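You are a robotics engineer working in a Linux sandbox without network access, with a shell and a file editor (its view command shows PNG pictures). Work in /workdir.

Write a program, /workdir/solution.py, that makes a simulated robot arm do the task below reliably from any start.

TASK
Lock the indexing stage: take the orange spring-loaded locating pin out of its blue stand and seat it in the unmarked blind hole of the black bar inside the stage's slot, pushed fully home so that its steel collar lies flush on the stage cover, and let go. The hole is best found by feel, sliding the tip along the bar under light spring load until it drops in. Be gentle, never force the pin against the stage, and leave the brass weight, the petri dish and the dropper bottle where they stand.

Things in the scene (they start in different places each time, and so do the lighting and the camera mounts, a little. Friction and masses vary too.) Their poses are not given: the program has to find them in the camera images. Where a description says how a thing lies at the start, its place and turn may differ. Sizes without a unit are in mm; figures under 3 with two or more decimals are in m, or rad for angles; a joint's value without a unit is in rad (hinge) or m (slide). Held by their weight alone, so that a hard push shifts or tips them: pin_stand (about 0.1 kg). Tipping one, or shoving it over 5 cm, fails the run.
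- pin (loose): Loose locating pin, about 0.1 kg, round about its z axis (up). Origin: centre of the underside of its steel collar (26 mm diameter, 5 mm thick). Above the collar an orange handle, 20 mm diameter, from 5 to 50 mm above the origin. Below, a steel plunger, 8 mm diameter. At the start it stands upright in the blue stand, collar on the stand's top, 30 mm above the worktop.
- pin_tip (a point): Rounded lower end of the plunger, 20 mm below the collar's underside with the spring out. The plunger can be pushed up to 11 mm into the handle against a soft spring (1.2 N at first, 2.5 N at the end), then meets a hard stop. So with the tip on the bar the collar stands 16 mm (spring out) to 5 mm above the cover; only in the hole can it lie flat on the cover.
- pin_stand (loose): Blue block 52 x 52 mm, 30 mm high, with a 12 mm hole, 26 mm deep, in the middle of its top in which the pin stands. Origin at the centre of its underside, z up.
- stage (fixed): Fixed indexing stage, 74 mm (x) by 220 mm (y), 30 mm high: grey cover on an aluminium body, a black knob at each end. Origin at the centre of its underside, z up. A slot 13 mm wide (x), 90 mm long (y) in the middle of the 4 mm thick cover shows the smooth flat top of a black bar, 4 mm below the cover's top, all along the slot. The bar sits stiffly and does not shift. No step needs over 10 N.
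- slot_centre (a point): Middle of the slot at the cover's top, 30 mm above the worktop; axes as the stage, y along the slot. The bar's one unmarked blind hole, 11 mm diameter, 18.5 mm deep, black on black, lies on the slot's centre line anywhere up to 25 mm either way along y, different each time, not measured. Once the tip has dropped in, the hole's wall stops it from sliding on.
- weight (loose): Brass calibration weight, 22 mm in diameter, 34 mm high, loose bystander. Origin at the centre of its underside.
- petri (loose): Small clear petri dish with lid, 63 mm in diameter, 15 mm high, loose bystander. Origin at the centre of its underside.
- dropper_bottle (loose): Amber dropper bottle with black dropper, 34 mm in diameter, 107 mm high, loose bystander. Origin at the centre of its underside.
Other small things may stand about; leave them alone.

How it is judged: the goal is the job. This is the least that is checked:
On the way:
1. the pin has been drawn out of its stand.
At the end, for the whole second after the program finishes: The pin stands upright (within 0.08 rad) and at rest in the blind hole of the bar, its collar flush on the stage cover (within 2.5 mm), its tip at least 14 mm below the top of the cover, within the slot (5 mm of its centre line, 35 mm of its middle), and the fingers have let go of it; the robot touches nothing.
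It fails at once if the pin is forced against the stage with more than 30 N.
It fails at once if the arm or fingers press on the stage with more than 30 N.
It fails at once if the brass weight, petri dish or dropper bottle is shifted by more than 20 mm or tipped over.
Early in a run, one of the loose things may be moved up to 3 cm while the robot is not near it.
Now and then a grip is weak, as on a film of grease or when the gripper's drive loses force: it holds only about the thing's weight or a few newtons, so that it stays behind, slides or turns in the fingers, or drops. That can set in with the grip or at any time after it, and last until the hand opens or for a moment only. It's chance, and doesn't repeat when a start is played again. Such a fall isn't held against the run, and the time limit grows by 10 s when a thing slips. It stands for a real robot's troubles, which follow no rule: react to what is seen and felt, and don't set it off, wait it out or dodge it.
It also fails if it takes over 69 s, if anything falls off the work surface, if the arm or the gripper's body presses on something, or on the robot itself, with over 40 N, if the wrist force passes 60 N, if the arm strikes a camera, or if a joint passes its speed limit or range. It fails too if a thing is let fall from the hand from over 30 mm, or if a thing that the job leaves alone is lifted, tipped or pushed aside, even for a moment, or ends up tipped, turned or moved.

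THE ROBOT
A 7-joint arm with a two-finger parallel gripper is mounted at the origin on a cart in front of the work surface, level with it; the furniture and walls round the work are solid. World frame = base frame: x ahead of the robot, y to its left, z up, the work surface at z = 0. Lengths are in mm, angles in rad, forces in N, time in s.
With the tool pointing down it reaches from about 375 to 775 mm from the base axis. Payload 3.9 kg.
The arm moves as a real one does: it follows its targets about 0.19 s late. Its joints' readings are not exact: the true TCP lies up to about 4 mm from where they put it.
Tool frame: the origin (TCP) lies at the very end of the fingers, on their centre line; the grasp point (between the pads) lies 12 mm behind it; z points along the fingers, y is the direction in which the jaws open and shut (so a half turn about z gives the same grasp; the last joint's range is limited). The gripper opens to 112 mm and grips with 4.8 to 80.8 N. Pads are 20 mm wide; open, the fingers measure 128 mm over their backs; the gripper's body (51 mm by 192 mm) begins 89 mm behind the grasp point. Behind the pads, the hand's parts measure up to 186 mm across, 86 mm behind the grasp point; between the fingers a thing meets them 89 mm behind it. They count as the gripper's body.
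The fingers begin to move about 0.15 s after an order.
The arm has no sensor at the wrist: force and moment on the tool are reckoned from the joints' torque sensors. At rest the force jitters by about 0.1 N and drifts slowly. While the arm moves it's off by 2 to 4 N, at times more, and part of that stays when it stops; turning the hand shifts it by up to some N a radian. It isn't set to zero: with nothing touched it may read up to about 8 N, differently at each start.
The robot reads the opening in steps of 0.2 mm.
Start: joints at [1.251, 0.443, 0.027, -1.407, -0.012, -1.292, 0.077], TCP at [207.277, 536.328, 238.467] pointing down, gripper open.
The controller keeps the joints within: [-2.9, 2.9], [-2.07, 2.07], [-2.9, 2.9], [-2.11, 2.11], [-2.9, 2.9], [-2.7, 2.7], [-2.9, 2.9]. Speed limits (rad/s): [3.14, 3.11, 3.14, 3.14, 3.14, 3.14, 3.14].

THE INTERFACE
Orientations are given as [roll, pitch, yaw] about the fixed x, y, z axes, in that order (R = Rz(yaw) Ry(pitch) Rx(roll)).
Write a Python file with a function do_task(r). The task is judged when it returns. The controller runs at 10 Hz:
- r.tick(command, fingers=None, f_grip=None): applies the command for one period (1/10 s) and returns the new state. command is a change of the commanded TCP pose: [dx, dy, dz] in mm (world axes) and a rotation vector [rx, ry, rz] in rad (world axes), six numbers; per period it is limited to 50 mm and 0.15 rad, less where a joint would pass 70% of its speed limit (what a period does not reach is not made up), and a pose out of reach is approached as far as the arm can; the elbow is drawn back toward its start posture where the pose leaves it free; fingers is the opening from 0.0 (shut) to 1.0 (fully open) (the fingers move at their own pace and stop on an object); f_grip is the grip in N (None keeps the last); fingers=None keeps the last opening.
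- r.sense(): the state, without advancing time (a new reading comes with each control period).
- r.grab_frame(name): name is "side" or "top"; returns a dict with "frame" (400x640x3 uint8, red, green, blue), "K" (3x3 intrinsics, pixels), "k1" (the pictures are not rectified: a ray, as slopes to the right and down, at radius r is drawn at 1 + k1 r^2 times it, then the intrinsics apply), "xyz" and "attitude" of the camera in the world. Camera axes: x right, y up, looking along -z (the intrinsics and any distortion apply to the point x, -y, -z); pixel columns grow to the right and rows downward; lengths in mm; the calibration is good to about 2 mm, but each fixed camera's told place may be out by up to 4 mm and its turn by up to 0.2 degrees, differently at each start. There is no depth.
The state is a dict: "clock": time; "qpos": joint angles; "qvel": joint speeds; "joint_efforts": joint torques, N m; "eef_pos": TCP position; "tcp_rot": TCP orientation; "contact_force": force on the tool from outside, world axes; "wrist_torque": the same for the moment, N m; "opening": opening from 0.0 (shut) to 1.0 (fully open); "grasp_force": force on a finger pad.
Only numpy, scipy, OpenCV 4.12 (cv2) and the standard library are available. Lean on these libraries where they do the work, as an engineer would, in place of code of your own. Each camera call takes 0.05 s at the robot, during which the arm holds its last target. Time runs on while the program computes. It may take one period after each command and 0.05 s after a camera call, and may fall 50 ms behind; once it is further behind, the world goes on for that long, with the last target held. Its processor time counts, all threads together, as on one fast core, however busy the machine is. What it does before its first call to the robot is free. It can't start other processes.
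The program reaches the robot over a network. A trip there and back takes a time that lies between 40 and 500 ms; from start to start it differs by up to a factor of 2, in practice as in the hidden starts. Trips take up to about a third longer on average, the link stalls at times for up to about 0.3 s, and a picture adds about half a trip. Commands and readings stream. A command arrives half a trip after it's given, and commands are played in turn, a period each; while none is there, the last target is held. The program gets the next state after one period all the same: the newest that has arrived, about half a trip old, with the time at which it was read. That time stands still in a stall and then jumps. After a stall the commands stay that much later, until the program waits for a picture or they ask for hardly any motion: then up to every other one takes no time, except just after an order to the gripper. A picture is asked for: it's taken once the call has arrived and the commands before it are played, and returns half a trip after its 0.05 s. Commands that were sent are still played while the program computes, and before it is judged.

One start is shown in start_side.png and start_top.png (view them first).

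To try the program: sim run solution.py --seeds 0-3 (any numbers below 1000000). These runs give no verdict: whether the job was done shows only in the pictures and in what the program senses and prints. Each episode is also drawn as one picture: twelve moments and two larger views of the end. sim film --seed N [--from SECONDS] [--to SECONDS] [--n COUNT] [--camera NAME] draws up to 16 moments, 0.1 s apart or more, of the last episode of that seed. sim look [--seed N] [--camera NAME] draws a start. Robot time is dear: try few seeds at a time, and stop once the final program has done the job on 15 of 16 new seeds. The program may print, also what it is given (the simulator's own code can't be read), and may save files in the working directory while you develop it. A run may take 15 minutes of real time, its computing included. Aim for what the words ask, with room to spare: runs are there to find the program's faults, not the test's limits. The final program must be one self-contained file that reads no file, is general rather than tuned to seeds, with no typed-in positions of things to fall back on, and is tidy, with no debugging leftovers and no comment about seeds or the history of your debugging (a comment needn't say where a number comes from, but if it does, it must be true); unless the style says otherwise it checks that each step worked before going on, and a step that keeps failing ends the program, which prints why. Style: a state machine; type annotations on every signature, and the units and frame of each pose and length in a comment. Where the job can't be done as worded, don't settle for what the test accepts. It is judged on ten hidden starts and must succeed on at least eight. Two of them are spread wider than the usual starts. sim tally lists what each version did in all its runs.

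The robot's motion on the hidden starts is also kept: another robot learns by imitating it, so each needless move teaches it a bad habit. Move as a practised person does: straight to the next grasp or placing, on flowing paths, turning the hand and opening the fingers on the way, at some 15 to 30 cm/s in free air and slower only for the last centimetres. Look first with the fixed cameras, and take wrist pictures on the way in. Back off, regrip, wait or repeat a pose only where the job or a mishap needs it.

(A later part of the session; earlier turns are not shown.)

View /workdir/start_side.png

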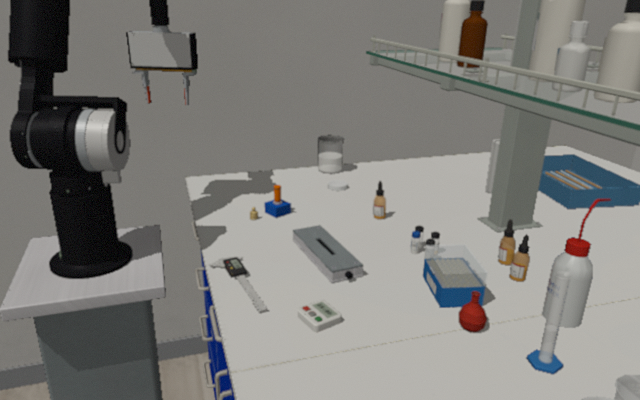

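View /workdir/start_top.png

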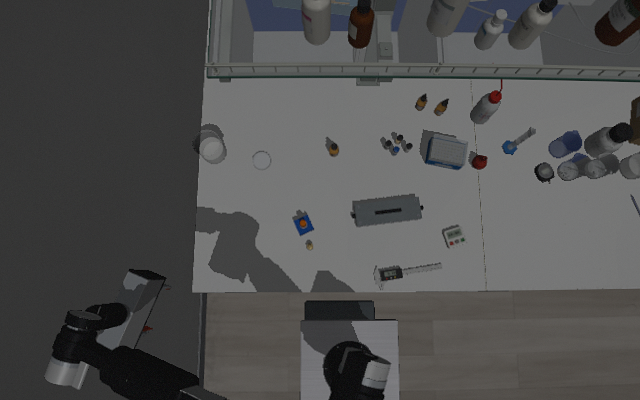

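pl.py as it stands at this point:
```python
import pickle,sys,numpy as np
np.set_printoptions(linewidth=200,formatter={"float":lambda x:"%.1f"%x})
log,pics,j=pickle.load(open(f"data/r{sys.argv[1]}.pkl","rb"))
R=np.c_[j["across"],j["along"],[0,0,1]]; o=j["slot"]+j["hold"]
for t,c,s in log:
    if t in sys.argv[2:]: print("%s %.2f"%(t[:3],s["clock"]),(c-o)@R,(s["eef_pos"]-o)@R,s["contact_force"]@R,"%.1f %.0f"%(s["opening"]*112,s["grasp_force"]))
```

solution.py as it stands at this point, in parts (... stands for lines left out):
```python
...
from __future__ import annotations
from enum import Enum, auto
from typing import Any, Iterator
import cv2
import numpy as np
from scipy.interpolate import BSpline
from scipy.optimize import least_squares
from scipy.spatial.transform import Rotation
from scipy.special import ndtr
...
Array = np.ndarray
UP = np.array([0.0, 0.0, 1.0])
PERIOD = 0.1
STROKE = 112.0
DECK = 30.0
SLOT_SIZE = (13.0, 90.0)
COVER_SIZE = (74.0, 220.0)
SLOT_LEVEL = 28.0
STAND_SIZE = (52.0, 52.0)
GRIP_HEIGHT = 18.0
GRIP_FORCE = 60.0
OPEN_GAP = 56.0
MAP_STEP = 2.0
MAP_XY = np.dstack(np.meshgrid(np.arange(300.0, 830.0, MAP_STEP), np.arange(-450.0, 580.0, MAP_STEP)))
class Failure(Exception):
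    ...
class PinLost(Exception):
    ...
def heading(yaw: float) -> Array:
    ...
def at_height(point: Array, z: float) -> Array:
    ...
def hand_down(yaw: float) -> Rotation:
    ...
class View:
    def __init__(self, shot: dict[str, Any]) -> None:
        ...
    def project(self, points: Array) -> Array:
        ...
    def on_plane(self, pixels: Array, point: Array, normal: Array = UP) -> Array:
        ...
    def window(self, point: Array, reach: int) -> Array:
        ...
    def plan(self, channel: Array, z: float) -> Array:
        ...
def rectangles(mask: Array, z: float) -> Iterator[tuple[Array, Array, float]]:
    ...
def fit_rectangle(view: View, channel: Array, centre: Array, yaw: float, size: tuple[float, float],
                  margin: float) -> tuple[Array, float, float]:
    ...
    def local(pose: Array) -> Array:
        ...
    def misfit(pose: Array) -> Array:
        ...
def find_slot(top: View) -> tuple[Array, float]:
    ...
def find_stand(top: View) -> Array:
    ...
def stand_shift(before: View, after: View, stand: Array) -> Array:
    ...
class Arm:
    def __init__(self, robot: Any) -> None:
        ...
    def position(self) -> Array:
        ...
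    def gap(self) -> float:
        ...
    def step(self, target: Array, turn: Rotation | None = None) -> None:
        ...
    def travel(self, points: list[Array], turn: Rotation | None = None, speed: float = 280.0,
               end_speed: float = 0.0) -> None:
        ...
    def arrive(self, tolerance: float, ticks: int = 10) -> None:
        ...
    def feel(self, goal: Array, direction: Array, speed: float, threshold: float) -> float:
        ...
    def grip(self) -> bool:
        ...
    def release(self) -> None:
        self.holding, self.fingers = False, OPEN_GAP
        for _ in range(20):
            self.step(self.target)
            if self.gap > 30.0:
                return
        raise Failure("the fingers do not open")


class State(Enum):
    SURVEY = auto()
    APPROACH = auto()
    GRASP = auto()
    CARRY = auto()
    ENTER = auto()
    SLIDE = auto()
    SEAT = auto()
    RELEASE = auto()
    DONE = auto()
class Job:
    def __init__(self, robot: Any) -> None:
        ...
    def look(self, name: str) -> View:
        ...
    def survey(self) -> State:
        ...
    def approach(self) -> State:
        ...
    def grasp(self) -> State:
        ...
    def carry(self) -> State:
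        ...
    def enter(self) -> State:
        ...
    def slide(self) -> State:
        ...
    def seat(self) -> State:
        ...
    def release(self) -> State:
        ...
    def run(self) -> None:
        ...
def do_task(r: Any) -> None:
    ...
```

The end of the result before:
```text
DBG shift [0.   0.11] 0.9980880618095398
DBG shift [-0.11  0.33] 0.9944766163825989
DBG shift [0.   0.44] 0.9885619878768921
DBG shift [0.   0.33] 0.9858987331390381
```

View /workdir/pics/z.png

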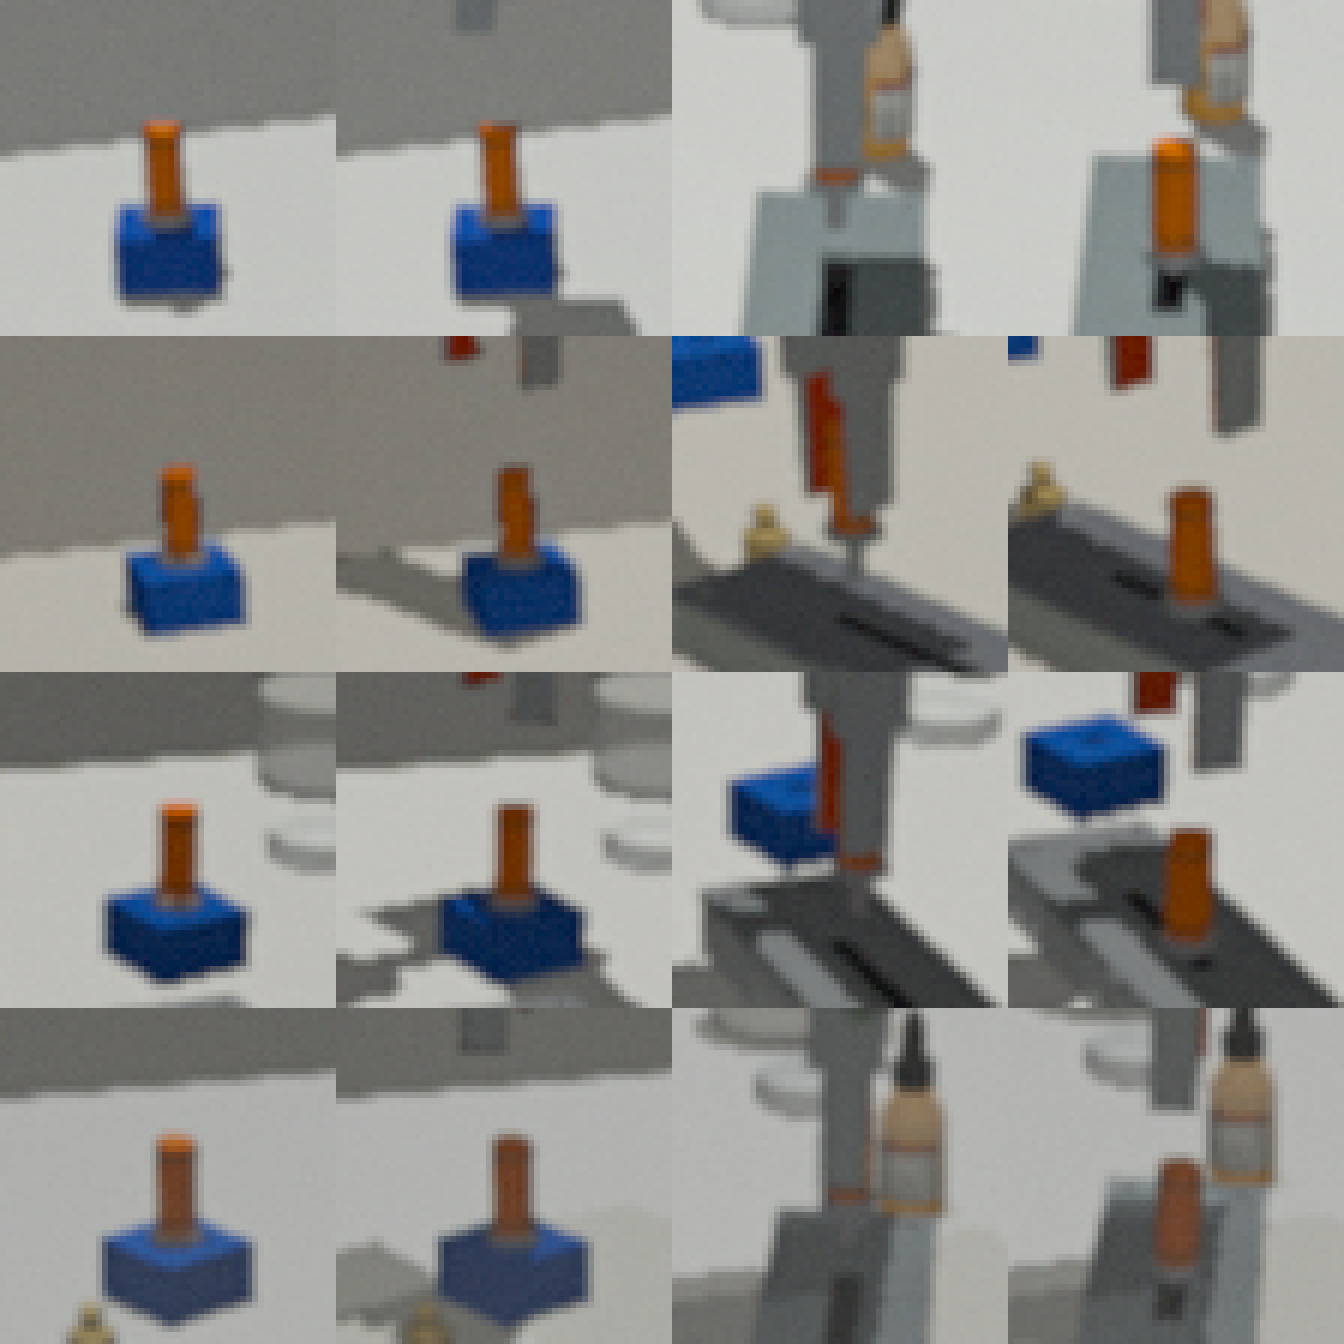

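```bash
cd /workdir; cat > solution.py <<'E'
"""Lock the indexing stage: take the pin from its stand and seat it in the bar by feel.

The cameras place the slot relative to the stand to a few mm. A touch on one wall of
the slot then gives its centre line, and the tip slides along that until the hole stops it.

Lengths are in mm, angles in rad, forces in N and times in s. Points, directions and
rotations are in the world (base) frame unless a comment names another frame.
"""
from __future__ import annotations

from enum import Enum, auto
from typing import Any, Iterator

import cv2
import numpy as np
from scipy.interpolate import BSpline
from scipy.ndimage import map_coordinates
from scipy.optimize import least_squares
from scipy.spatial.transform import Rotation
from scipy.special import ndtr

cv2.setNumThreads(1)
Array = np.ndarray

UP = np.array([0.0, 0.0, 1.0])  # unit vector, world
PERIOD = 0.1                # s per command
STROKE = 112.0              # mm between the fully open fingers

DECK = 30.0                 # mm, world z of both the stand's top and the stage cover
SLOT_LEVEL = 28.0           # mm, world z midway between the cover and the bar
SLOT_SIZE = (13.0, 90.0)    # mm, stage x and y
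COVER_SIZE = (74.0, 220.0)  # mm, stage x and y
STAND_SIZE = (52.0, 52.0)   # mm, stand x and y
SLOT_PLAY = 2.5             # mm, stage x, from the centred plunger to a wall of the slot
HANDLE_FOOT = 5.0           # mm, pin z of the handle's lower end
HANDLE_MIDDLE = 27.5        # mm, pin z
HANDLE_RADIUS = 10.0        # mm, about pin z

GRIP_HEIGHT = 22.0          # mm, pin z of the fingertips
OPEN_GAP = 48.0             # mm between the fingers when opened for the handle
FIRM_GRIP = 60.0            # N
LIGHT_GRIP = 4.8            # N; the handle slides in the pads before a push gets hard

# Heights of the collar above the cover (mm, world z).
HOVER_HEIGHT = 28.0         # tip clear of the cover
SWEEP_HEIGHT = 12.0         # short of the plunger's hard stop even with the tip on the cover
SLIDE_HEIGHT = 9.0          # spring load on the bar, and a deep drop into the hole

SEARCH_START = 31.0         # mm, stage y, before the slot's middle
SEARCH_END = 37.0           # mm, stage y, past the slot's middle
MAX_VISITS = 4              # times a state may be entered before the program gives up

MAP_STEP = 2.0              # mm per cell of a plan view
MAP_XY = np.dstack(np.meshgrid(np.arange(300.0, 830.0, MAP_STEP),     # mm, world x and y of the
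                               np.arange(-450.0, 580.0, MAP_STEP)))   # cells, covering the reach


class Failure(Exception):
    """The job cannot go on; the message says why."""


class PinLost(Exception):
    """The fingers have shut on nothing while they should hold the pin."""


# ---------------------------------------------------------------- geometry

def unit(vector: Array) -> Array:
    """The direction of a vector."""
    return vector / np.linalg.norm(vector)


def heading(yaw: float) -> Array:
    """Horizontal unit vector (world) at an angle (rad) from world x."""
    return np.array([np.cos(yaw), np.sin(yaw), 0.0])


def at_height(point: Array, z: float) -> Array:
    """The point (mm, world) with its z replaced."""
    return np.array([point[0], point[1], z])


def hand_down(yaw: float) -> Rotation:
    """Tool orientation (world) pointing down, the jaws at right angles to heading(yaw)."""
    return Rotation.from_euler("xyz", [np.pi, 0.0, yaw])


def nearest_half_turn(yaw: float, near: float) -> float:
    """The angle (rad) closest to `near` that differs from `yaw` by whole half turns."""
    return yaw - np.pi * round((yaw - near) / np.pi)


# ---------------------------------------------------------------- vision

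class View:
    """A picture together with its camera's calibration."""

    def __init__(self, shot: dict[str, Any]) -> None:
        self.image = np.asarray(shot["frame"], np.float32)
        self.matrix = np.asarray(shot["K"], float)
        self.k1 = float(shot["k1"])
        self.origin = np.array(shot["xyz"], float)  # mm, world
        # Columns: the picture's right, down and forward directions (world).
        self.axes = Rotation.from_euler("xyz", shot["attitude"]).as_matrix() * [1, -1, -1]
        red, green, blue = cv2.split(self.image)
        self.grey = (red + green + blue) / 3
        self.warmth = red - blue  # positive on orange, negative on blue
        tint = self.warmth / (3 * self.grey + 30)
        self.tint = tint - np.median(tint[::4, ::4])  # warmth freed of shade and colour cast

    def project(self, points: Array) -> Array:
        """Pixels (column, row) of points (mm, world)."""
        local = (points - self.origin) @ self.axes
        slopes = local[..., :2] / local[..., 2:]
        slopes *= 1 + self.k1 * (slopes ** 2).sum(axis=-1, keepdims=True)
        return slopes * np.diag(self.matrix)[:2] + self.matrix[:2, 2]

    def rays(self, pixels: Array) -> Array:
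        """Directions (world, not of unit length) in which pixels look."""
        slopes = cv2.undistortPoints(np.array(pixels, float).reshape(-1, 1, 2), self.matrix,
                                     np.array([self.k1, 0.0, 0.0, 0.0]))
        return cv2.convertPointsToHomogeneous(slopes)[:, 0] @ self.axes.T

    def on_level(self, pixels: Array, z: float) -> Array:
        """Points (mm, world) at world height z that the pixels show."""
        rays = self.rays(pixels)
        return self.origin + rays * (z - self.origin[2]) / rays[:, 2:]

    def facing(self, point: Array) -> Array:
        """Horizontal unit vector (world) from a point (mm, world) toward the camera."""
        return unit(at_height(self.origin - point, 0.0))

    def window(self, point: Array, reach: int) -> Array:
        """All pixels (column, row) within `reach` pixels of where a point (mm, world) shows."""
        u, v = np.rint(self.project(point)).astype(int)
        rows, columns = self.grey.shape
        return np.mgrid[max(u - reach, 0):min(u + reach + 1, columns),
                        max(v - reach, 0):min(v + reach + 1, rows)].reshape(2, -1).T

    def sample(self, channel: Array, points: Array) -> Array:
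        """A channel's values where points (mm, world) show."""
        pixels = self.project(points)
        return map_coordinates(channel, [pixels[..., 1], pixels[..., 0]], order=1, mode="nearest")

    def plan(self, channel: Array, z: float) -> Array:
        """A channel redrawn on the MAP_XY grid at world height z (mm)."""
        return self.sample(channel, np.dstack([MAP_XY, np.full(MAP_XY.shape[:2], z)]))


def rectangles(mask: Array, z: float) -> Iterator[tuple[Array, Array, float]]:
    """Per blob of a plan view: centre (mm, world), short and long side (mm), short side's yaw."""
    for outline in cv2.findContours(mask.astype(np.uint8), cv2.RETR_LIST, cv2.CHAIN_APPROX_SIMPLE)[0]:
        centre, size, degrees = cv2.minAreaRect(outline)
        yield (at_height(MAP_XY[0, 0] + MAP_STEP * np.array(centre), z), MAP_STEP * np.sort(size),
               nearest_half_turn(np.radians(degrees - 90 * (size[0] > size[1])), 0.0))


def fit_rectangle(view: View, channel: Array, centre: Array, yaw: float, size: tuple[float, float],
                  margin: float) -> tuple[Array, float, float]:
    """Fit a level, blurred rectangle of known size (mm) to the pixels within `margin` mm of its edge.

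    Returns its centre (mm, world), its yaw and the share of the pixels' variance it explains.
    """
    half = np.array(size) / 2
    pixels = view.window(centre, 45)
    points = view.on_level(pixels, centre[2])[:, :2] - centre[:2]  # mm, world axes

    def local(pose: Array) -> Array:
        """The points (mm) in the frame of a rectangle with pose x, y, yaw."""
        return (points - pose[:2]) @ Rotation.from_euler("z", pose[2]).as_matrix()[:2, :2]

    def misfit(pose: Array) -> Array:
        """Residuals under the best inner and outer shades."""
        xy = local(pose)
        inside = (ndtr((xy + half) / pose[3:]) - ndtr((xy - half) / pose[3:])).prod(axis=1)
        basis = np.column_stack([inside, np.ones(len(xy))])
        return basis @ np.linalg.lstsq(basis, values, rcond=None)[0] - values

    guess = np.array([0.0, 0.0, yaw, 2.5, 2.5])  # shift (mm), yaw, blur along each side (mm)
    near = np.abs((np.abs(local(guess)) - half).max(axis=1)) < margin
    points, values = points[near], channel[pixels[near, 1], pixels[near, 0]].astype(float)
    fit = least_squares(misfit, guess, x_scale=[1, 1, 0.02, 1, 1], ftol=1e-4, max_nfev=15)
    return centre + at_height(fit.x, 0.0), fit.x[2], 1 - fit.fun.var() / values.var()


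def find_slot(top: View) -> tuple[Array, float]:
    """The slot's centre (mm, world, at SLOT_LEVEL) and the yaw of the stage's x axis."""
    grey = top.plan(top.grey, SLOT_LEVEL)
    around = cv2.morphologyEx(grey, cv2.MORPH_CLOSE, cv2.getStructuringElement(cv2.MORPH_ELLIPSE, (13, 13)))
    streaks = [blob for ratio in (0.55, 0.7, 0.8, 0.88, 0.93)
               for blob in rectangles(grey < ratio * around, SLOT_LEVEL)]
    streaks.sort(key=lambda blob: np.abs(blob[1] - SLOT_SIZE) @ [2, 1])
    for centre, _, yaw in streaks[:6]:
        centre, yaw, quality = fit_rectangle(top, top.grey, centre, yaw, SLOT_SIZE, 12.0)
        if quality > 0.6:
            return centre, yaw
    raise Failure("the stage's slot was not found in the top picture")


def find_stand(top: View) -> Array:
    """The centre of the stand's top (mm, world)."""
    warmth = top.plan(top.warmth, DECK)
    blue = np.median(warmth) - warmth
    patches = [blob for level in (15, 30, 50, 75) for blob in rectangles(blue > level, DECK)]
    patches.sort(key=lambda blob: np.abs(blob[1] - STAND_SIZE).sum())
    # The handle counts as blue, since it hides part of the stand's top.
    coloured = np.abs(top.warmth - np.median(warmth))
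    for centre, _, yaw in patches[:6]:
        centre, _, quality = fit_rectangle(top, coloured, centre, yaw, STAND_SIZE, 7.0)
        if quality > 0.6:
            return centre
    raise Failure("the blue stand was not found in the top picture")


def find_bottles(top: View, stand: Array) -> list[Array]:
    """Centres (mm, world) of the amber things that are wider than the pin and the weight."""
    shoulder = 55.0  # mm, world z
    return [centre for centre, size, _ in rectangles(top.plan(top.tint, shoulder) > 0.06, shoulder)
            if 27.0 < size[1] < 90.0 and np.linalg.norm((centre - stand)[:2]) > 25.0]


def stand_shift(before: View, after: View, stand: Array) -> Array:
    """How far (mm, world) the stand, first at `stand`, has moved between two side pictures."""
    pixel = before.project(stand)
    patch, region = (np.tanh(4 * cv2.getRectSubPix(view.tint, size, tuple(np.rint(pixel))))
                     for view, size in ((before, (21, 37)), (after, (53, 53))))
    zoom = 9
    score = cv2.resize(cv2.matchTemplate(region, patch, cv2.TM_CCOEFF_NORMED), None,
                       fx=zoom, fy=zoom, interpolation=cv2.INTER_LANCZOS4)
    _, best, _, peak = cv2.minMaxLoc(score)
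    if best < 0.5:
        raise Failure("the stand is no longer in sight")
    moved = (np.array(peak) - (np.array(score.shape[::-1]) - 1) / 2) / zoom  # pixels
    print("DBG shift", moved, best)
    if np.abs(moved).max() < 0.75:  # the hand's shadow alone can shift the match by half a pixel
        return np.zeros(3)
    return before.on_level(pixel + moved, stand[2])[0] - stand


def handle_drop(side: View, pin: Array) -> float | None:
    """How far (mm, world z) the handle's lower edge shows below that of a pin at `pin` (mm, world)."""
    front = side.facing(pin)
    drops, offsets = np.arange(-12.0, 36.0, 0.25), np.arange(-9.0, 10.0)  # mm, down and sideways
    points = (pin + HANDLE_FOOT * UP + 0.9 * HANDLE_RADIUS * front
              - drops[:, None, None] * UP + offsets[:, None] * np.cross(UP, front))
    tint = cv2.blur(side.sample(side.tint, points), (9, 1))[:, 4:-4]
    _, peak, _, (column, row) = cv2.minMaxLoc(tint[drops < 0.0])
    faded = np.flatnonzero(tint[row:, column] < peak / 2)
    return drops[row + faded[0]] if peak > 0.06 and faded.size else None


def pin_stands_at(side: View, pin: Array) -> bool:
    """Whether an upright handle shows over the point (mm, world), give or take 9 mm sideways."""
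    heights, offsets = np.arange(12.0, 44.0, 4.0), np.arange(-9.0, 10.0, 3.0)  # mm, up and sideways
    points = pin + heights[:, None, None] * UP + offsets[:, None] * np.cross(UP, side.facing(pin))
    return bool(side.sample(side.tint, points).min(axis=0).max() > 0.07)


# ---------------------------------------------------------------- motion

class Arm:
    """The commanded TCP pose and grip, and the latest readings."""

    def __init__(self, robot: Any) -> None:
        self.robot = robot
        self.state = robot.sense()
        self.target = self.position  # mm, world, commanded TCP
        self.turn = Rotation.from_euler("xyz", self.state["tcp_rot"])  # world, commanded tool axes
        self.fingers = STROKE        # mm, commanded gap
        self.grip_force = FIRM_GRIP
        self.holding = False
        self.forces = [np.array(self.state["contact_force"])]  # N, world, one per period

    @property
    def position(self) -> Array:
        """Measured TCP (mm, world)."""
        return np.array(self.state["eef_pos"], float)

    @property
    def gap(self) -> float:
        """Measured distance between the pads (mm)."""
        return self.state["opening"] * STROKE

    def step(self, target: Array, turn: Rotation | None = None) -> None:
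        """Command a TCP pose (mm, world) for one period, and watch the grip."""
        turn = self.turn if turn is None else turn
        command = np.concatenate([target - self.target, (turn * self.turn.inv()).as_rotvec()])
        self.target, self.turn = np.array(target), turn
        self.state = self.robot.tick(command, fingers=self.fingers / STROKE, f_grip=self.grip_force)
        self.forces.append(np.array(self.state["contact_force"]))
        if self.holding and self.gap < 14.0:
            self.holding = False
            raise PinLost

    def travel(self, points: list[Array], turn: Rotation | None = None, speed: float = 280.0,
               end_speed: float = 0.0) -> None:
        """Move to the last point (mm, world), rounding the others and turning on the way (mm/s)."""
        corners = np.array([self.target, *points])
        degree = min(2, len(points))
        knots = np.pad(np.linspace(0, 1, len(corners) - degree + 1), degree, mode="edge")
        curve = BSpline(knots, corners, degree)
        share = np.linspace(0, 1, 200)
        pieces = np.linalg.norm(np.diff(curve(share), axis=0), axis=1) + 1e-6  # mm
        run = np.r_[0.0, np.cumsum(pieces)]                                    # mm along the curve
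        gain, brake, turn_rate = 600.0, 400.0, 0.85                            # mm/s^2, mm/s^2, rad/s
        pace = np.sqrt(np.minimum(2 * gain * run, end_speed ** 2 + 2 * brake * (run[-1] - run))).clip(0, speed)
        times = np.r_[0.0, np.cumsum(2 * pieces / (pace[1:] + pace[:-1]))]
        start = self.turn
        swing = np.zeros(3) if turn is None else (turn * start.inv()).as_rotvec()
        ticks = int(np.ceil(max(times[-1], np.linalg.norm(swing) / turn_rate) / PERIOD))
        for done in np.arange(1, ticks + 1) / ticks:
            self.step(curve(np.interp(done * times[-1], times, share)),
                      Rotation.from_rotvec(swing * done ** 2 * (3 - 2 * done)) * start)

    def arrive(self, tolerance: float, ticks: int = 10) -> None:
        """Give the lagging arm up to `ticks` periods to come within `tolerance` mm of its target."""
        for _ in range(ticks):
            if np.linalg.norm(self.position - self.target) < tolerance:
                return
            self.step(self.target)

    def feel(self, direction: Array, limit: Array, speed: float, threshold: float) -> bool:
        """Creep (mm/s) along a direction (world) until level with `limit` (mm, world).

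        Returns True early when something resists by `threshold` N or prises the fingers apart.
        The target never gets far ahead of the last reading, so a stalled link builds no force.
        """
        rest, gap = np.median(self.forces[-5:], axis=0), self.gap
        max_lead = 3.5 + 0.35 * speed  # mm: the arm's give in contact plus its lag
        waited = 0
        while waited < 10:
            remaining = (limit - self.target) @ direction
            lead = (self.target - self.position) @ direction
            if remaining < 0.01 and lead < 0.8:
                break
            advance = max(0.0, min(speed * PERIOD, max_lead - lead, remaining))
            waited = waited + 1 if advance < 0.05 else 0
            self.step(self.target + advance * direction)
            if (rest - self.forces[-1]) @ direction > threshold or self.gap > max(gap, 2 * HANDLE_RADIUS) + 1.0:
                return True
        return bool((self.target - self.position) @ direction > 3.5)

    def grip(self) -> None:
        """Shut the fingers; returns as the pads are about to meet the handle."""
        self.fingers, self.grip_force = 0.0, FIRM_GRIP
        for _ in range(15):
            self.step(self.target)
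            if self.gap < 28.0:
                return

    def release(self) -> None:
        """Open the fingers; returns once they are clear of the pin."""
        self.holding, self.fingers = False, OPEN_GAP
        for _ in range(20):
            self.step(self.target)
            if self.gap > 27.0:
                return
        raise Failure("the fingers do not open")


# ---------------------------------------------------------------- the job

class State(Enum):
    """Steps of the job; each is carried out by the Job method of the same name."""

    APPROACH = auto()
    GRASP = auto()
    CARRY = auto()
    CENTRE = auto()
    SLIDE = auto()
    SEAT = auto()
    RELEASE = auto()
    RECOVER = auto()
    DONE = auto()


class Job:
    """The state machine: each step checks its outcome and returns the next state."""

    def __init__(self, robot: Any) -> None:
        """Survey the scene with both cameras."""
        self.robot = robot
        self.arm = Arm(robot)
        top, side = View(robot.grab_frame("top")), View(robot.grab_frame("side"))
        slot, self.yaw = find_slot(top)
        # Make the cameras agree on the slot, splitting the difference across the side camera's view.
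        seen, _, quality = fit_rectangle(side, side.grey, slot, self.yaw, SLOT_SIZE, 18.0)
        print("DBG", slot, self.yaw, seen - slot, quality)
        if quality < 0.6:
            seen = slot
        sideways = np.cross(UP, side.facing(slot))
        agreed = slot + sideways * ((seen - slot) @ sideways) / 2
        self.camera_error = {"top": agreed - slot, "side": agreed - seen}  # mm, world
        top.origin += self.camera_error["top"]
        side.origin += self.camera_error["side"]
        self.first = {"top": top, "side": side}

        self.slot = at_height(agreed, DECK)          # mm, world
        self.first_stand = find_stand(top)           # mm, world, top centre in the first pictures
        self.stand = self.first_stand                # mm, world, top centre when last seen
        self.bottles = find_bottles(top, self.stand)  # mm, world
        print("DBG", self.stand, self.bottles)
        self.across = heading(self.yaw)              # world, toward the wall to be touched
        self.along = np.cross(UP, self.across)       # world, direction of the search
        if (self.slot - self.stand) @ self.along < 0:
            self.along = -self.along
        self.hold = GRIP_HEIGHT * UP                 # mm, world, measured TCP less the pin's origin
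        self.drop_at_grasp = 0.0                     # mm, handle_drop before any slip

    def run(self) -> None:
        """Step through the states until the job is done or one of them keeps failing."""
        visits = dict.fromkeys(State, 0)
        state = State.APPROACH
        while state is not State.DONE:
            visits[state] += 1
            if visits[state] > MAX_VISITS:
                raise Failure(f"{state.name} was tried {MAX_VISITS} times without success")
            try:
                state = getattr(self, state.name.lower())()
            except PinLost:
                print(f"The pin left the fingers during {state.name}.")
                state = State.RECOVER

    @property
    def pin(self) -> Array:
        """Origin of the held pin (mm, world)."""
        return self.arm.position - self.hold

    def look(self, camera: str) -> View:
        """Take a picture, and a reading to go with it."""
        view = View(self.robot.grab_frame(camera))
        view.origin += self.camera_error[camera]
        self.arm.state = self.robot.sense()
        return view

    def allow_for_slip(self) -> None:
        """See whether the pin has slid in the fingers, and if so take its new place there."""
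        drop = handle_drop(self.look("side"), self.pin)
        print("DBG drop", drop, self.drop_at_grasp)
        if drop is not None and abs(drop - self.drop_at_grasp) > 2.5:
            print(f"The pin has slid {drop - self.drop_at_grasp:.0f} mm down in the fingers.")
            self.hold = self.hold + (drop - self.drop_at_grasp) * UP

    def collar_at(self, height: float) -> Array:
        """The present target (mm, world) raised or lowered to hold the collar `height` mm over the cover."""
        return at_height(self.arm.target, DECK + height + self.hold[2])

    def backed_off(self, direction: Array, distance: float) -> Array:
        """Change of target (mm, world) that leaves the TCP `distance` mm short of where it is."""
        return direction * ((self.arm.position - self.arm.target) @ direction - distance)

    def passes_bottle(self, start: Array, end: Array) -> bool:
        """Whether the way between two points (mm, world) passes within 75 mm of a bottle."""
        way = np.linspace(start, end, 30)[:, :2]
        return any(np.linalg.norm(way - bottle[:2], axis=1).min() < 75.0 for bottle in self.bottles)

    def approach(self) -> State:
        """Come in over the pin, jaws in line with the slot, and see whether the stand has moved."""
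        self.arm.fingers = OPEN_GAP
        over = at_height(self.stand, np.clip(self.arm.target[2], 130.0, 190.0))  # mm, world
        self.arm.travel([over, at_height(self.stand, 118.0)], hand_down(self.yaw), end_speed=80.0)
        side = self.look("side")
        self.stand = self.first_stand + stand_shift(self.first["side"], side, self.first_stand)
        return State.GRASP if pin_stands_at(side, self.stand) else State.RECOVER

    def grasp(self) -> State:
        """Lower the fingers round the handle and grip it."""
        arm = self.arm
        arm.travel([at_height(self.stand, 110.0), at_height(self.stand, 90.0), self.stand + GRIP_HEIGHT * UP])
        arm.arrive(5.0)
        arm.grip()
        side = self.look("side")
        print("DBG grip", arm.gap, arm.state["grasp_force"], arm.position - self.stand)
        if not 16.0 < arm.gap < 23.0 or arm.state["grasp_force"] < FIRM_GRIP / 4:
            print("The grip did not take.")
            arm.release()
            arm.travel([at_height(arm.target, 118.0)])
            return State.APPROACH
        arm.holding = True
        self.hold = arm.position - self.stand
        self.drop_at_grasp = handle_drop(side, self.stand) or 0.0
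        return State.CARRY

    def carry(self) -> State:
        """Draw the pin out and bring it over the near end of the slot."""
        start = self.arm.target
        end = self.slot + self.hold - SEARCH_START * self.along - 1.0 * self.across  # mm, world
        lift = 130.0 if self.passes_bottle(start, end) else 70.0  # mm, world z
        high, bend = lift * UP, (lift - 35.0) * UP
        self.arm.travel([start + bend, start + high, (3 * start + end) / 4 + high,
                         (start + 3 * end) / 4 + high, end + high, end + HOVER_HEIGHT * UP])
        self.arm.arrive(7.0)
        return State.CENTRE

    def centre(self) -> State:
        """Set the tip on the bar, touch one wall of the slot and step back to the centre line."""
        arm = self.arm
        self.allow_for_slip()
        arm.travel([self.collar_at(SWEEP_HEIGHT)], speed=45.0)
        # A weak grip lets the pin yield at the wall unfelt; the same step back centres the tip then.
        felt = arm.feel(self.across, self.slot + self.hold + 9.0 * self.across, 7.0, 3.5)
        give = 0.6 if felt else 0.0  # mm that the pads and the contact yield
        print("DBG wall", felt, (self.pin - self.slot) @ self.across - 3.1)
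        arm.step(self.collar_at(SLIDE_HEIGHT) + self.backed_off(self.across, SLOT_PLAY + give))
        arm.arrive(2.0)
        return State.SLIDE

    def slide(self) -> State:
        """Slide the tip along the bar until the hole's wall stops it."""
        arm = self.arm
        if not arm.feel(self.along, self.slot + self.hold + SEARCH_END * self.along, 10.0, 4.5):
            print("The tip found no hole on this pass.")
            return self.turn_back()
        print("DBG hole", (self.pin - self.slot) @ self.along)
        arm.step(arm.target + self.backed_off(self.along, 2.0))
        arm.arrive(1.5, ticks=2)
        return State.SEAT

    def turn_back(self) -> State:
        """Search again the other way, taking the centre line from the other wall."""
        self.along, self.across = -self.along, -self.across
        return State.CENTRE

    def seat(self) -> State:
        """Push the pin home with a light grip, and check that it went all the way."""
        arm = self.arm
        arm.grip_force = LIGHT_GRIP
        felt = arm.feel(-UP, self.collar_at(-5.0), 14.0, 5.0)
        stopped_at = arm.position[2]  # mm, world z
        print("DBG seat", felt, self.pin[2] - DECK)
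        arm.step(at_height(arm.target, stopped_at))
        if stopped_at > self.collar_at(2.5)[2]:
            self.allow_for_slip()
        if stopped_at <= self.collar_at(2.5)[2]:
            return State.RELEASE
        print("The pin does not go down here.")
        arm.arrive(0.5, ticks=3)
        arm.grip_force = FIRM_GRIP
        self.hold[2] = arm.position[2] - DECK - 5.0  # the hard stop holds the collar 5 mm up
        arm.travel([self.collar_at(SLIDE_HEIGHT)])
        arm.arrive(1.0)
        return self.turn_back() if (self.pin - self.slot) @ self.along > 28.0 else State.SLIDE

    def release(self) -> State:
        """Let go, rise clear and see that the pin stands."""
        seated = at_height(self.pin, DECK)  # mm, world
        self.arm.release()
        self.arm.travel([at_height(self.arm.target, 125.0)])
        self.arm.arrive(15.0)
        return State.DONE if pin_stands_at(self.look("side"), seated) else State.RECOVER

    def recover(self) -> State:
        raise Failure("lost")


def do_task(r: Any) -> None:
    """Seat the locating pin in the stage, or print why that could not be done."""
    try:
        Job(r).run()
        print("The pin is seated.")
    except Failure as reason:
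        print(f"Stopped: {reason}.")
E
cat > harness.txt <<'E'

import pickle
_do=do_task; _init=Job.__init__; J={"s":"SURVEY"}
def _i(self,r): J["j"]=self; _init(self,r)
Job.__init__=_i
def _wrap(n):
    f=getattr(Job,n.lower())
    def g(self): J["s"]=n; J["n"]=0; return f(self)
    setattr(Job,n.lower(),g)
for _s in State:
    if _s.name!="DONE": _wrap(_s.name)
class Proxy:
    def __init__(s,r): s.r=r; s.log=[]; s.pics=[]
    def sense(s): return s.r.sense()
    def grab_frame(s,n):
        d=s.r.grab_frame(n); s.pics.append((J["s"],n,d,s.r.sense())); return d
    def tick(s,c,**k):
        j=J["j"]; J["n"]+=1
        if "inject" in globals(): inject(j,k)
        st=s.r.tick(c,**k); s.log.append((J["s"],j.arm.target.copy(),st)); return st
def do_task(r):
    np.set_printoptions(precision=1,suppress=True)
    p=Proxy(r)
    try: _do(p)
    finally:
        j=J["j"]; n="data/r%d.pkl"%int(p.pics[0][2]["xyz"][0]*1000); print(n,"min grip",min([s["grasp_force"] for t,c,s in p.log if t in("CARRY","CENTRE","SLIDE")]+[99]))
        f0=np.median([s["contact_force"] for t,c,s in p.log],0); pk={}
        for t,c,s in p.log: pk[t]=max(pk.get(t,0),int(np.linalg.norm(s["contact_force"]-f0)))
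        print(pk)
        pickle.dump((p.log,p.pics,{k:v for k,v in vars(j).items() if isinstance(v,(float,np.ndarray)) or k=="camera_error"}),open(n,"wb"))
E
cat solution.py harness.txt > dev.py; sim run dev.py --seeds 10-13
```

```text
seed 10: ran (16.67 s, 0.08 s of it while the program computed)
  peaks (forces smoothed over 0.04 s; joint_speed as a share of its limit): {'wrist_N': 24.96, 'joint_speed': 0.2}
  printed:
    DBG [496.6 -34.6  28. ] -0.3533964839292578 [0.5 9.2 0. ] 0.9533393483028303
    DBG [415.4 183.5  30. ] [array([696., 156.,  55.]), array([ 668., -433.,   55.])]
    DBG shift [0.  0.3] 0.9834287762641907
    DBG grip 18.943086529884027 59.99907400804659 [-0.1  0.7 22.1]
    DBG drop -0.25 0.25
    DBG wall True 1.24788454603998
    DBG hole 1.4356367300153219
    DBG seat True 0.04954669295857883
    The pin is seated.
    data/r287818.pkl min grip 59.99600947510771
    {'APPROACH': 3, 'GRASP': 2, 'CARRY': 25, 'CENTRE': 6, 'SLIDE': 8, 'SEAT': 10, 'RELEASE': 10}
seed 11: ran (18.46 s, 0.08 s of it while the program computed)
  peaks (forces smoothed over 0.04 s; joint_speed as a share of its limit): {'wrist_N': 9.73, 'joint_speed': 0.18}
  printed:
    DBG [ 564.5 -179.7   28. ] -0.46920433872069867 [ 9.1 10.   0. ] 0.9774315307518711
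    DBG [494.8  95.8  30. ] [array([677.5,  92. ,  55. ]), array([ 666., -436.,   55.])]
    DBG shift [0. 0.] 0.9994779825210571
    DBG grip 18.943086529884027 59.97694109895008 [-0.7 -0.  21.2]
    DBG drop 0.75 1.5
    DBG wall True 1.4876876996719237
    DBG hole 13.767178757747285
    DBG seat True -0.909609948511914
    The pin is seated.
    data/r277367.pkl min grip 59.97512652807018
    {'APPROACH': 4, 'GRASP': 2, 'CARRY': 2, 'CENTRE': 7, 'SLIDE': 8, 'SEAT': 10, 'RELEASE': 10}
seed 12: ran (18.53 s, 0.09 s of it while the program computed)
  peaks (forces smoothed over 0.04 s; joint_speed as a share of its limit): {'wrist_N': 10.29, 'joint_speed': 0.22}
  printed:
    DBG [ 559.3 -106.4   28. ] -0.32648441175999554 [-3.8  1.6  0. ] 0.954275306361621
    DBG [414.  336.2  30. ] [array([660.6, 151.6,  55. ]), array([ 667., -434.,   55.])]
    DBG shift [0.  0.2] 0.9942541718482971
    DBG grip 18.943086529884027 59.965341345523484 [ 0.1  0.2 22.2]
    DBG drop -2.75 -1.25
    DBG wall True 2.593893731347006
    DBG hole 9.469584971864114
    DBG seat True -0.38249454306492225
    The pin is seated.
    data/r281002.pkl min grip 59.964266869355924
    {'APPROACH': 3, 'GRASP': 2, 'CARRY': 3, 'CENTRE': 4, 'SLIDE': 11, 'SEAT': 10, 'RELEASE': 10}
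seed 13: ran (19.12 s, 0.08 s of it while the program computed)
  peaks (forces smoothed over 0.04 s; joint_speed as a share of its limit): {'wrist_N': 10.38, 'joint_speed': 0.21}
  printed:
    DBG [562.4   6.   28. ] -0.24109138080954592 [-2.   5.2  0. ] 0.9579315192896715
    DBG [666.4 166.1  30. ] [array([675.,  89.,  55.]), array([ 670., -436.,   55.])]
    DBG shift [0.  0.3] 0.9961370825767517
    DBG grip 18.943086529884027 59.98761408569408 [-1.   0.1 19.7]
    DBG drop 0.0 1.0
    DBG wall True 0.5057319993351053
    DBG hole 21.31602305683751
    DBG seat True -1.2074711786961814
    The pin is seated.
    data/r299146.pkl min grip 59.984994112091954
    {'APPROACH': 5, 'GRASP': 4, 'CARRY': 3, 'CENTRE': 4, 'SLIDE': 7, 'SEAT': 9, 'RELEASE': 9}
seed 10 drawn, picture: /workdir/pics/film_17_10.png
seed 11 drawn, picture: /workdir/pics/film_17_11.png
seed 12 drawn, picture: /workdir/pics/film_17_12.png
seed 13 drawn, picture: /workdir/pics/film_17_13.png
4 run
```

```bash
cd /workdir; for n in 287818 299146; do python3 pl.py $n GRASP CARRY | head -22; echo; done; python3 pl.py 281002 CENTRE SEAT; python3 pl.py 299146 CENTRE
```

View /workdir/pics/film_17_13.png

```text
GRA 2.66 [-150.2 -176.0 63.4] [-150.0 -175.8 73.2] [1.3 -6.4 2.5] 48.1 0
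GRA 2.76 [-150.2 -176.0 55.6] [-149.7 -175.8 68.9] [0.9 -5.5 1.8] 48.1 0
GRA 2.86 [-150.2 -176.0 42.7] [-149.8 -176.4 65.8] [1.6 -5.6 3.3] 48.1 0
GRA 2.96 [-150.2 -176.0 27.4] [-149.6 -176.8 60.1] [1.6 -5.6 3.2] 48.1 0
GRA 3.06 [-150.2 -176.0 15.4] [-149.8 -177.0 50.0] [0.6 -5.1 3.8] 48.1 0
GRA 3.16 [-150.2 -176.0 6.8] [-150.0 -176.8 36.9] [1.4 -5.2 3.3] 48.1 0
GRA 3.26 [-150.2 -176.0 1.7] [-150.2 -176.4 24.1] [1.0 -5.1 3.3] 48.1 0
GRA 3.36 [-150.2 -176.0 -0.1] [-150.3 -176.2 13.8] [0.4 -6.0 2.1] 48.1 0
GRA 3.45 [-150.2 -176.0 -0.1] [-150.3 -176.1 7.1] [0.8 -5.5 2.5] 48.1 0
GRA 3.56 [-150.2 -176.0 -0.1] [-150.2 -176.1 2.9] [1.5 -6.8 0.6] 48.1 0
GRA 3.66 [-150.2 -176.0 -0.1] [-150.1 -176.3 1.5] [2.1 -6.2 1.9] 48.1 0
GRA 3.76 [-150.2 -176.0 -0.1] [-150.2 -176.6 1.0] [2.4 -6.2 2.7] 48.1 0
GRA 3.86 [-150.2 -176.0 -0.1] [-150.5 -176.8 0.6] [2.3 -6.1 2.6] 42.9 0
GRA 3.96 [-150.2 -176.0 -0.1] [-150.8 -177.0 0.3] [2.6 -6.4 2.6] 31.5 0
GRA 4.06 [-150.2 -176.0 -0.1] [-150.7 -176.6 0.1] [2.1 -5.3 3.3] 19.2 35
CAR 4.31 [-150.2 -176.0 2.8] [-150.4 -176.6 -0.0] [-3.1 -5.5 24.9] 18.9 60
CAR 4.41 [-150.2 -176.0 11.3] [-150.4 -176.6 -0.1] [-3.9 -5.6 26.9] 18.9 60
CAR 4.51 [-150.2 -176.0 25.5] [-150.0 -176.4 0.2] [2.7 -5.5 0.2] 18.9 60
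CAR 4.61 [-150.2 -176.0 45.4] [-152.1 -173.8 3.7] [1.1 -4.7 -1.4] 18.9 60
CAR 4.71 [-143.6 -169.6 67.1] [-152.7 -173.7 14.9] [0.4 -4.8 -2.0] 18.9 60
CAR 4.81 [-124.3 -150.8 69.9] [-151.1 -174.3 31.8] [-0.9 -5.2 0.4] 18.9 60
CAR 4.91 [-104.7 -131.8 70.0] [-147.5 -172.2 50.0] [-0.1 -5.8 -0.3] 18.9 60

GRA 3.27 [65.5 -180.4 65.7] [62.6 -180.2 73.0] [0.4 -6.4 0.6] 48.1 0
GRA 3.37 [65.5 -180.4 57.9] [64.2 -180.5 70.0] [1.5 -7.3 1.7] 48.1 0
GRA 3.47 [65.5 -180.4 45.1] [66.5 -181.8 68.5] [0.7 -6.6 2.4] 48.1 0
GRA 3.57 [65.5 -180.4 29.8] [68.0 -182.8 63.3] [1.7 -5.9 2.8] 48.1 0
GRA 3.67 [65.5 -180.4 17.7] [67.2 -182.2 51.8] [2.1 -7.8 2.6] 48.1 0
GRA 3.77 [65.5 -180.4 9.1] [66.4 -181.5 37.5] [-0.2 -7.2 1.5] 48.1 0
GRA 3.87 [65.5 -180.4 4.0] [65.8 -181.0 24.5] [-0.5 -6.3 -0.3] 48.1 0
GRA 3.97 [65.5 -180.4 2.3] [65.5 -180.7 14.5] [0.9 -7.7 1.6] 48.1 0
GRA 4.06 [65.5 -180.4 2.3] [65.5 -180.6 8.4] [-0.0 -7.3 0.8] 48.1 0
GRA 4.17 [65.5 -180.4 2.3] [65.6 -180.6 4.8] [-0.3 -6.6 0.7] 48.1 0
GRA 4.27 [65.5 -180.4 2.3] [65.6 -180.6 3.4] [0.6 -6.9 2.6] 48.1 0
GRA 4.37 [65.5 -180.4 2.3] [65.4 -180.5 2.2] [0.4 -6.5 2.3] 48.1 0
GRA 4.47 [65.5 -180.4 2.3] [65.2 -180.4 1.2] [1.0 -6.2 2.2] 41.2 0
GRA 4.57 [65.5 -180.4 2.3] [64.9 -180.2 0.2] [1.0 -7.3 2.6] 29.4 0
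GRA 4.67 [65.5 -180.4 2.3] [64.8 -180.3 -0.5] [-1.0 -7.4 5.9] 18.9 60
CAR 4.91 [65.5 -180.4 5.9] [64.9 -180.3 1.1] [0.8 -7.6 0.1] 18.9 60
CAR 5.01 [65.5 -180.4 13.4] [65.6 -180.5 2.4] [0.4 -7.3 -0.0] 18.9 60
CAR 5.11 [65.5 -180.4 27.2] [66.4 -181.0 5.0] [1.5 -7.1 0.2] 18.9 60
CAR 5.21 [65.5 -180.4 46.6] [64.0 -179.8 10.3] [-0.7 -7.3 -1.2] 18.9 60
CAR 5.31 [65.5 -180.4 71.4] [63.8 -179.7 21.9] [-0.4 -6.3 -0.3] 18.9 60
CAR 5.41 [65.5 -180.4 98.3] [64.7 -180.2 39.6] [0.5 -6.1 -0.9] 18.9 60
CAR 5.51 [64.5 -178.1 124.8] [65.1 -180.4 61.6] [0.6 -7.7 -1.0] 18.9 60

CEN 7.27 [-1.0 -31.0 25.6] [-0.4 -31.9 29.5] [0.8 -5.2 -0.6] 18.9 60
CEN 7.37 [-1.0 -31.0 21.6] [-0.5 -31.7 29.1] [0.5 -4.6 -0.3] 18.9 60
CEN 7.47 [-1.0 -31.0 17.6] [-0.5 -31.5 27.6] [0.8 -3.6 0.0] 18.9 60
CEN 7.57 [-1.0 -31.0 13.6] [-0.7 -31.5 24.4] [1.3 -3.7 -0.5] 18.9 60
CEN 7.67 [-1.0 -31.0 12.0] [-0.8 -31.4 20.5] [1.0 -3.6 -1.2] 18.9 60
CEN 7.77 [-0.3 -31.0 12.0] [-1.0 -31.3 16.7] [0.6 -3.9 -1.5] 18.9 60
CEN 7.87 [0.4 -31.0 12.0] [-0.8 -31.3 14.2] [1.4 -3.8 -1.2] 18.9 60
CEN 7.97 [1.1 -31.0 12.0] [-0.5 -31.3 13.2] [0.9 -3.7 0.5] 18.9 60
CEN 8.07 [1.8 -31.0 12.0] [-0.3 -31.3 12.8] [0.6 -3.5 1.3] 18.9 60
CEN 8.17 [2.5 -31.0 12.0] [-0.1 -31.2 12.3] [0.8 -4.0 1.1] 18.9 60
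CEN 8.27 [3.2 -31.0 12.0] [-0.0 -31.0 11.8] [0.8 -4.1 0.7] 18.9 60
CEN 8.37 [3.9 -31.0 12.0] [0.2 -30.8 11.4] [-0.2 -3.2 0.0] 18.9 60
CEN 8.47 [4.6 -31.0 12.0] [1.9 -30.9 11.8] [0.8 -4.0 -0.1] 18.9 60
CEN 8.57 [5.3 -31.0 12.0] [3.6 -31.2 12.1] [0.3 -5.0 -0.3] 18.9 60
CEN 8.67 [6.0 -31.0 12.0] [4.7 -31.4 12.4] [-0.3 -4.9 0.1] 18.9 60
CEN 8.77 [6.7 -31.0 12.0] [5.1 -31.4 12.5] [-0.3 -5.0 0.1] 18.9 60
CEN 8.87 [7.4 -31.0 12.0] [5.4 -31.4 12.5] [-1.9 -4.9 0.1] 18.9 60
CEN 8.97 [8.1 -31.0 12.0] [5.7 -31.4 12.4] [-2.9 -5.2 0.4] 18.9 60
CEN 9.07 [2.6 -31.0 9.0] [6.0 -31.4 12.3] [-4.3 -5.7 0.9] 18.9 60
CEN 9.17 [2.6 -31.0 9.0] [6.2 -31.4 12.1] [-4.5 -5.2 1.4] 18.9 60
CEN 9.27 [2.6 -31.0 9.0] [5.9 -31.4 11.5] [-2.2 -5.1 1.9] 18.9 60
CEN 9.37 [2.6 -31.0 9.0] [5.2 -31.3 9.6] [0.1 -4.9 1.6] 18.9 60
CEN 9.47 [2.6 -31.0 9.0] [4.2 -31.4 8.3] [1.1 -3.1 1.6] 18.9 60
SEA 14.47 [2.6 7.5 7.6] [2.9 9.7 9.6] [-1.5 -13.3 1.0] 18.9 60
SEA 14.57 [2.6 7.5 6.2] [2.9 10.0 9.6] [-0.8 -8.1 -1.1] 20.1 5
SEA 14.67 [2.6 7.5 4.8] [2.9 9.7 9.6] [-0.4 -6.7 -1.5] 19.9 5
SEA 14.77 [2.6 7.5 3.4] [2.9 8.9 9.7] [0.0 -5.6 -0.8] 19.7 5
SEA 14.87 [2.6 7.5 2.0] [3.8 7.8 9.7] [-0.1 -4.7 -0.1] 19.7 5
SEA 14.97 [2.6 7.5 1.3] [4.6 7.1 9.4] [0.1 -4.0 -0.2] 19.7 5
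SEA 15.07 [2.6 7.5 1.0] [4.0 6.9 7.2] [0.7 -3.6 -1.0] 19.7 5
SEA 15.17 [2.6 7.5 -0.4] [3.3 6.9 4.7] [-0.2 -4.1 -2.6] 19.7 5
SEA 15.27 [2.6 7.5 -1.8] [2.9 7.0 3.0] [-0.5 -2.8 -2.3] 19.7 5
SEA 15.37 [2.6 7.5 -3.2] [2.9 7.0 1.9] [-0.1 -3.0 -2.3] 19.7 5
SEA 15.47 [2.6 7.5 -4.6] [2.8 7.0 0.7] [0.3 -4.7 -1.9] 19.7 5
SEA 15.56 [2.6 7.5 -5.0] [2.7 7.0 -0.4] [-2.1 -5.5 7.7] 19.7 5
SEA 15.67 [2.6 7.5 -0.4] [3.1 7.0 -0.9] [-3.1 -5.3 9.9] 19.7 5
CEN 7.35 [-1.0 -31.0 25.6] [-0.8 -31.7 29.1] [2.4 -6.7 0.8] 18.9 60
CEN 7.45 [-1.0 -31.0 21.6] [-0.8 -31.8 28.6] [2.3 -6.8 1.0] 18.9 60
CEN 7.54 [-1.0 -31.0 17.6] [-0.9 -32.0 27.1] [2.5 -7.0 1.4] 18.9 60
CEN 7.65 [-1.0 -31.0 13.6] [-1.1 -32.2 23.6] [1.9 -6.9 1.0] 18.9 60
CEN 7.75 [-1.0 -31.0 12.0] [-1.1 -31.9 19.7] [2.0 -6.8 1.1] 18.9 60
CEN 7.85 [-0.3 -31.0 12.0] [-1.1 -31.6 16.1] [0.4 -7.5 0.3] 18.9 60
CEN 7.95 [0.4 -31.0 12.0] [-1.0 -31.5 13.9] [-0.5 -7.7 1.9] 18.9 60
CEN 8.05 [1.1 -31.0 12.0] [-0.6 -31.4 13.1] [-0.4 -7.1 2.1] 18.9 60
CEN 8.15 [1.8 -31.0 12.0] [-0.5 -31.2 12.5] [-0.5 -7.3 2.6] 18.9 60
CEN 8.24 [2.5 -31.0 12.0] [-0.4 -30.9 12.0] [-0.4 -7.4 2.6] 18.9 60
CEN 8.35 [3.2 -31.0 12.0] [-0.3 -30.7 11.4] [-0.5 -7.8 2.3] 18.9 60
CEN 8.45 [3.9 -31.0 12.0] [1.2 -30.8 11.6] [0.9 -7.7 2.3] 18.9 60
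CEN 8.55 [4.6 -31.0 12.0] [3.0 -31.2 12.1] [0.2 -7.1 2.6] 18.9 60
CEN 8.65 [5.3 -31.0 12.0] [3.3 -31.1 12.1] [-1.0 -6.8 2.3] 18.9 60
CEN 8.75 [6.0 -31.0 12.0] [3.6 -31.2 12.1] [-2.0 -6.1 2.9] 18.9 60
CEN 8.85 [0.5 -31.0 9.0] [4.0 -31.2 12.1] [-3.4 -6.4 2.7] 18.9 60
CEN 8.95 [0.5 -31.0 9.0] [4.1 -31.2 12.0] [-3.9 -6.0 2.8] 18.9 60
CEN 9.05 [0.5 -31.0 9.0] [3.9 -31.1 11.2] [-1.8 -8.1 2.5] 18.9 60
CEN 9.15 [0.5 -31.0 9.0] [3.3 -30.8 9.6] [-0.2 -7.8 2.6] 18.9 60
CEN 9.25 [0.5 -31.0 9.0] [2.7 -30.5 8.7] [1.2 -6.8 1.9] 18.9 60
CEN 9.35 [0.5 -31.0 9.0] [1.7 -30.5 8.0] [1.0 -6.1 1.6] 18.9 60
```

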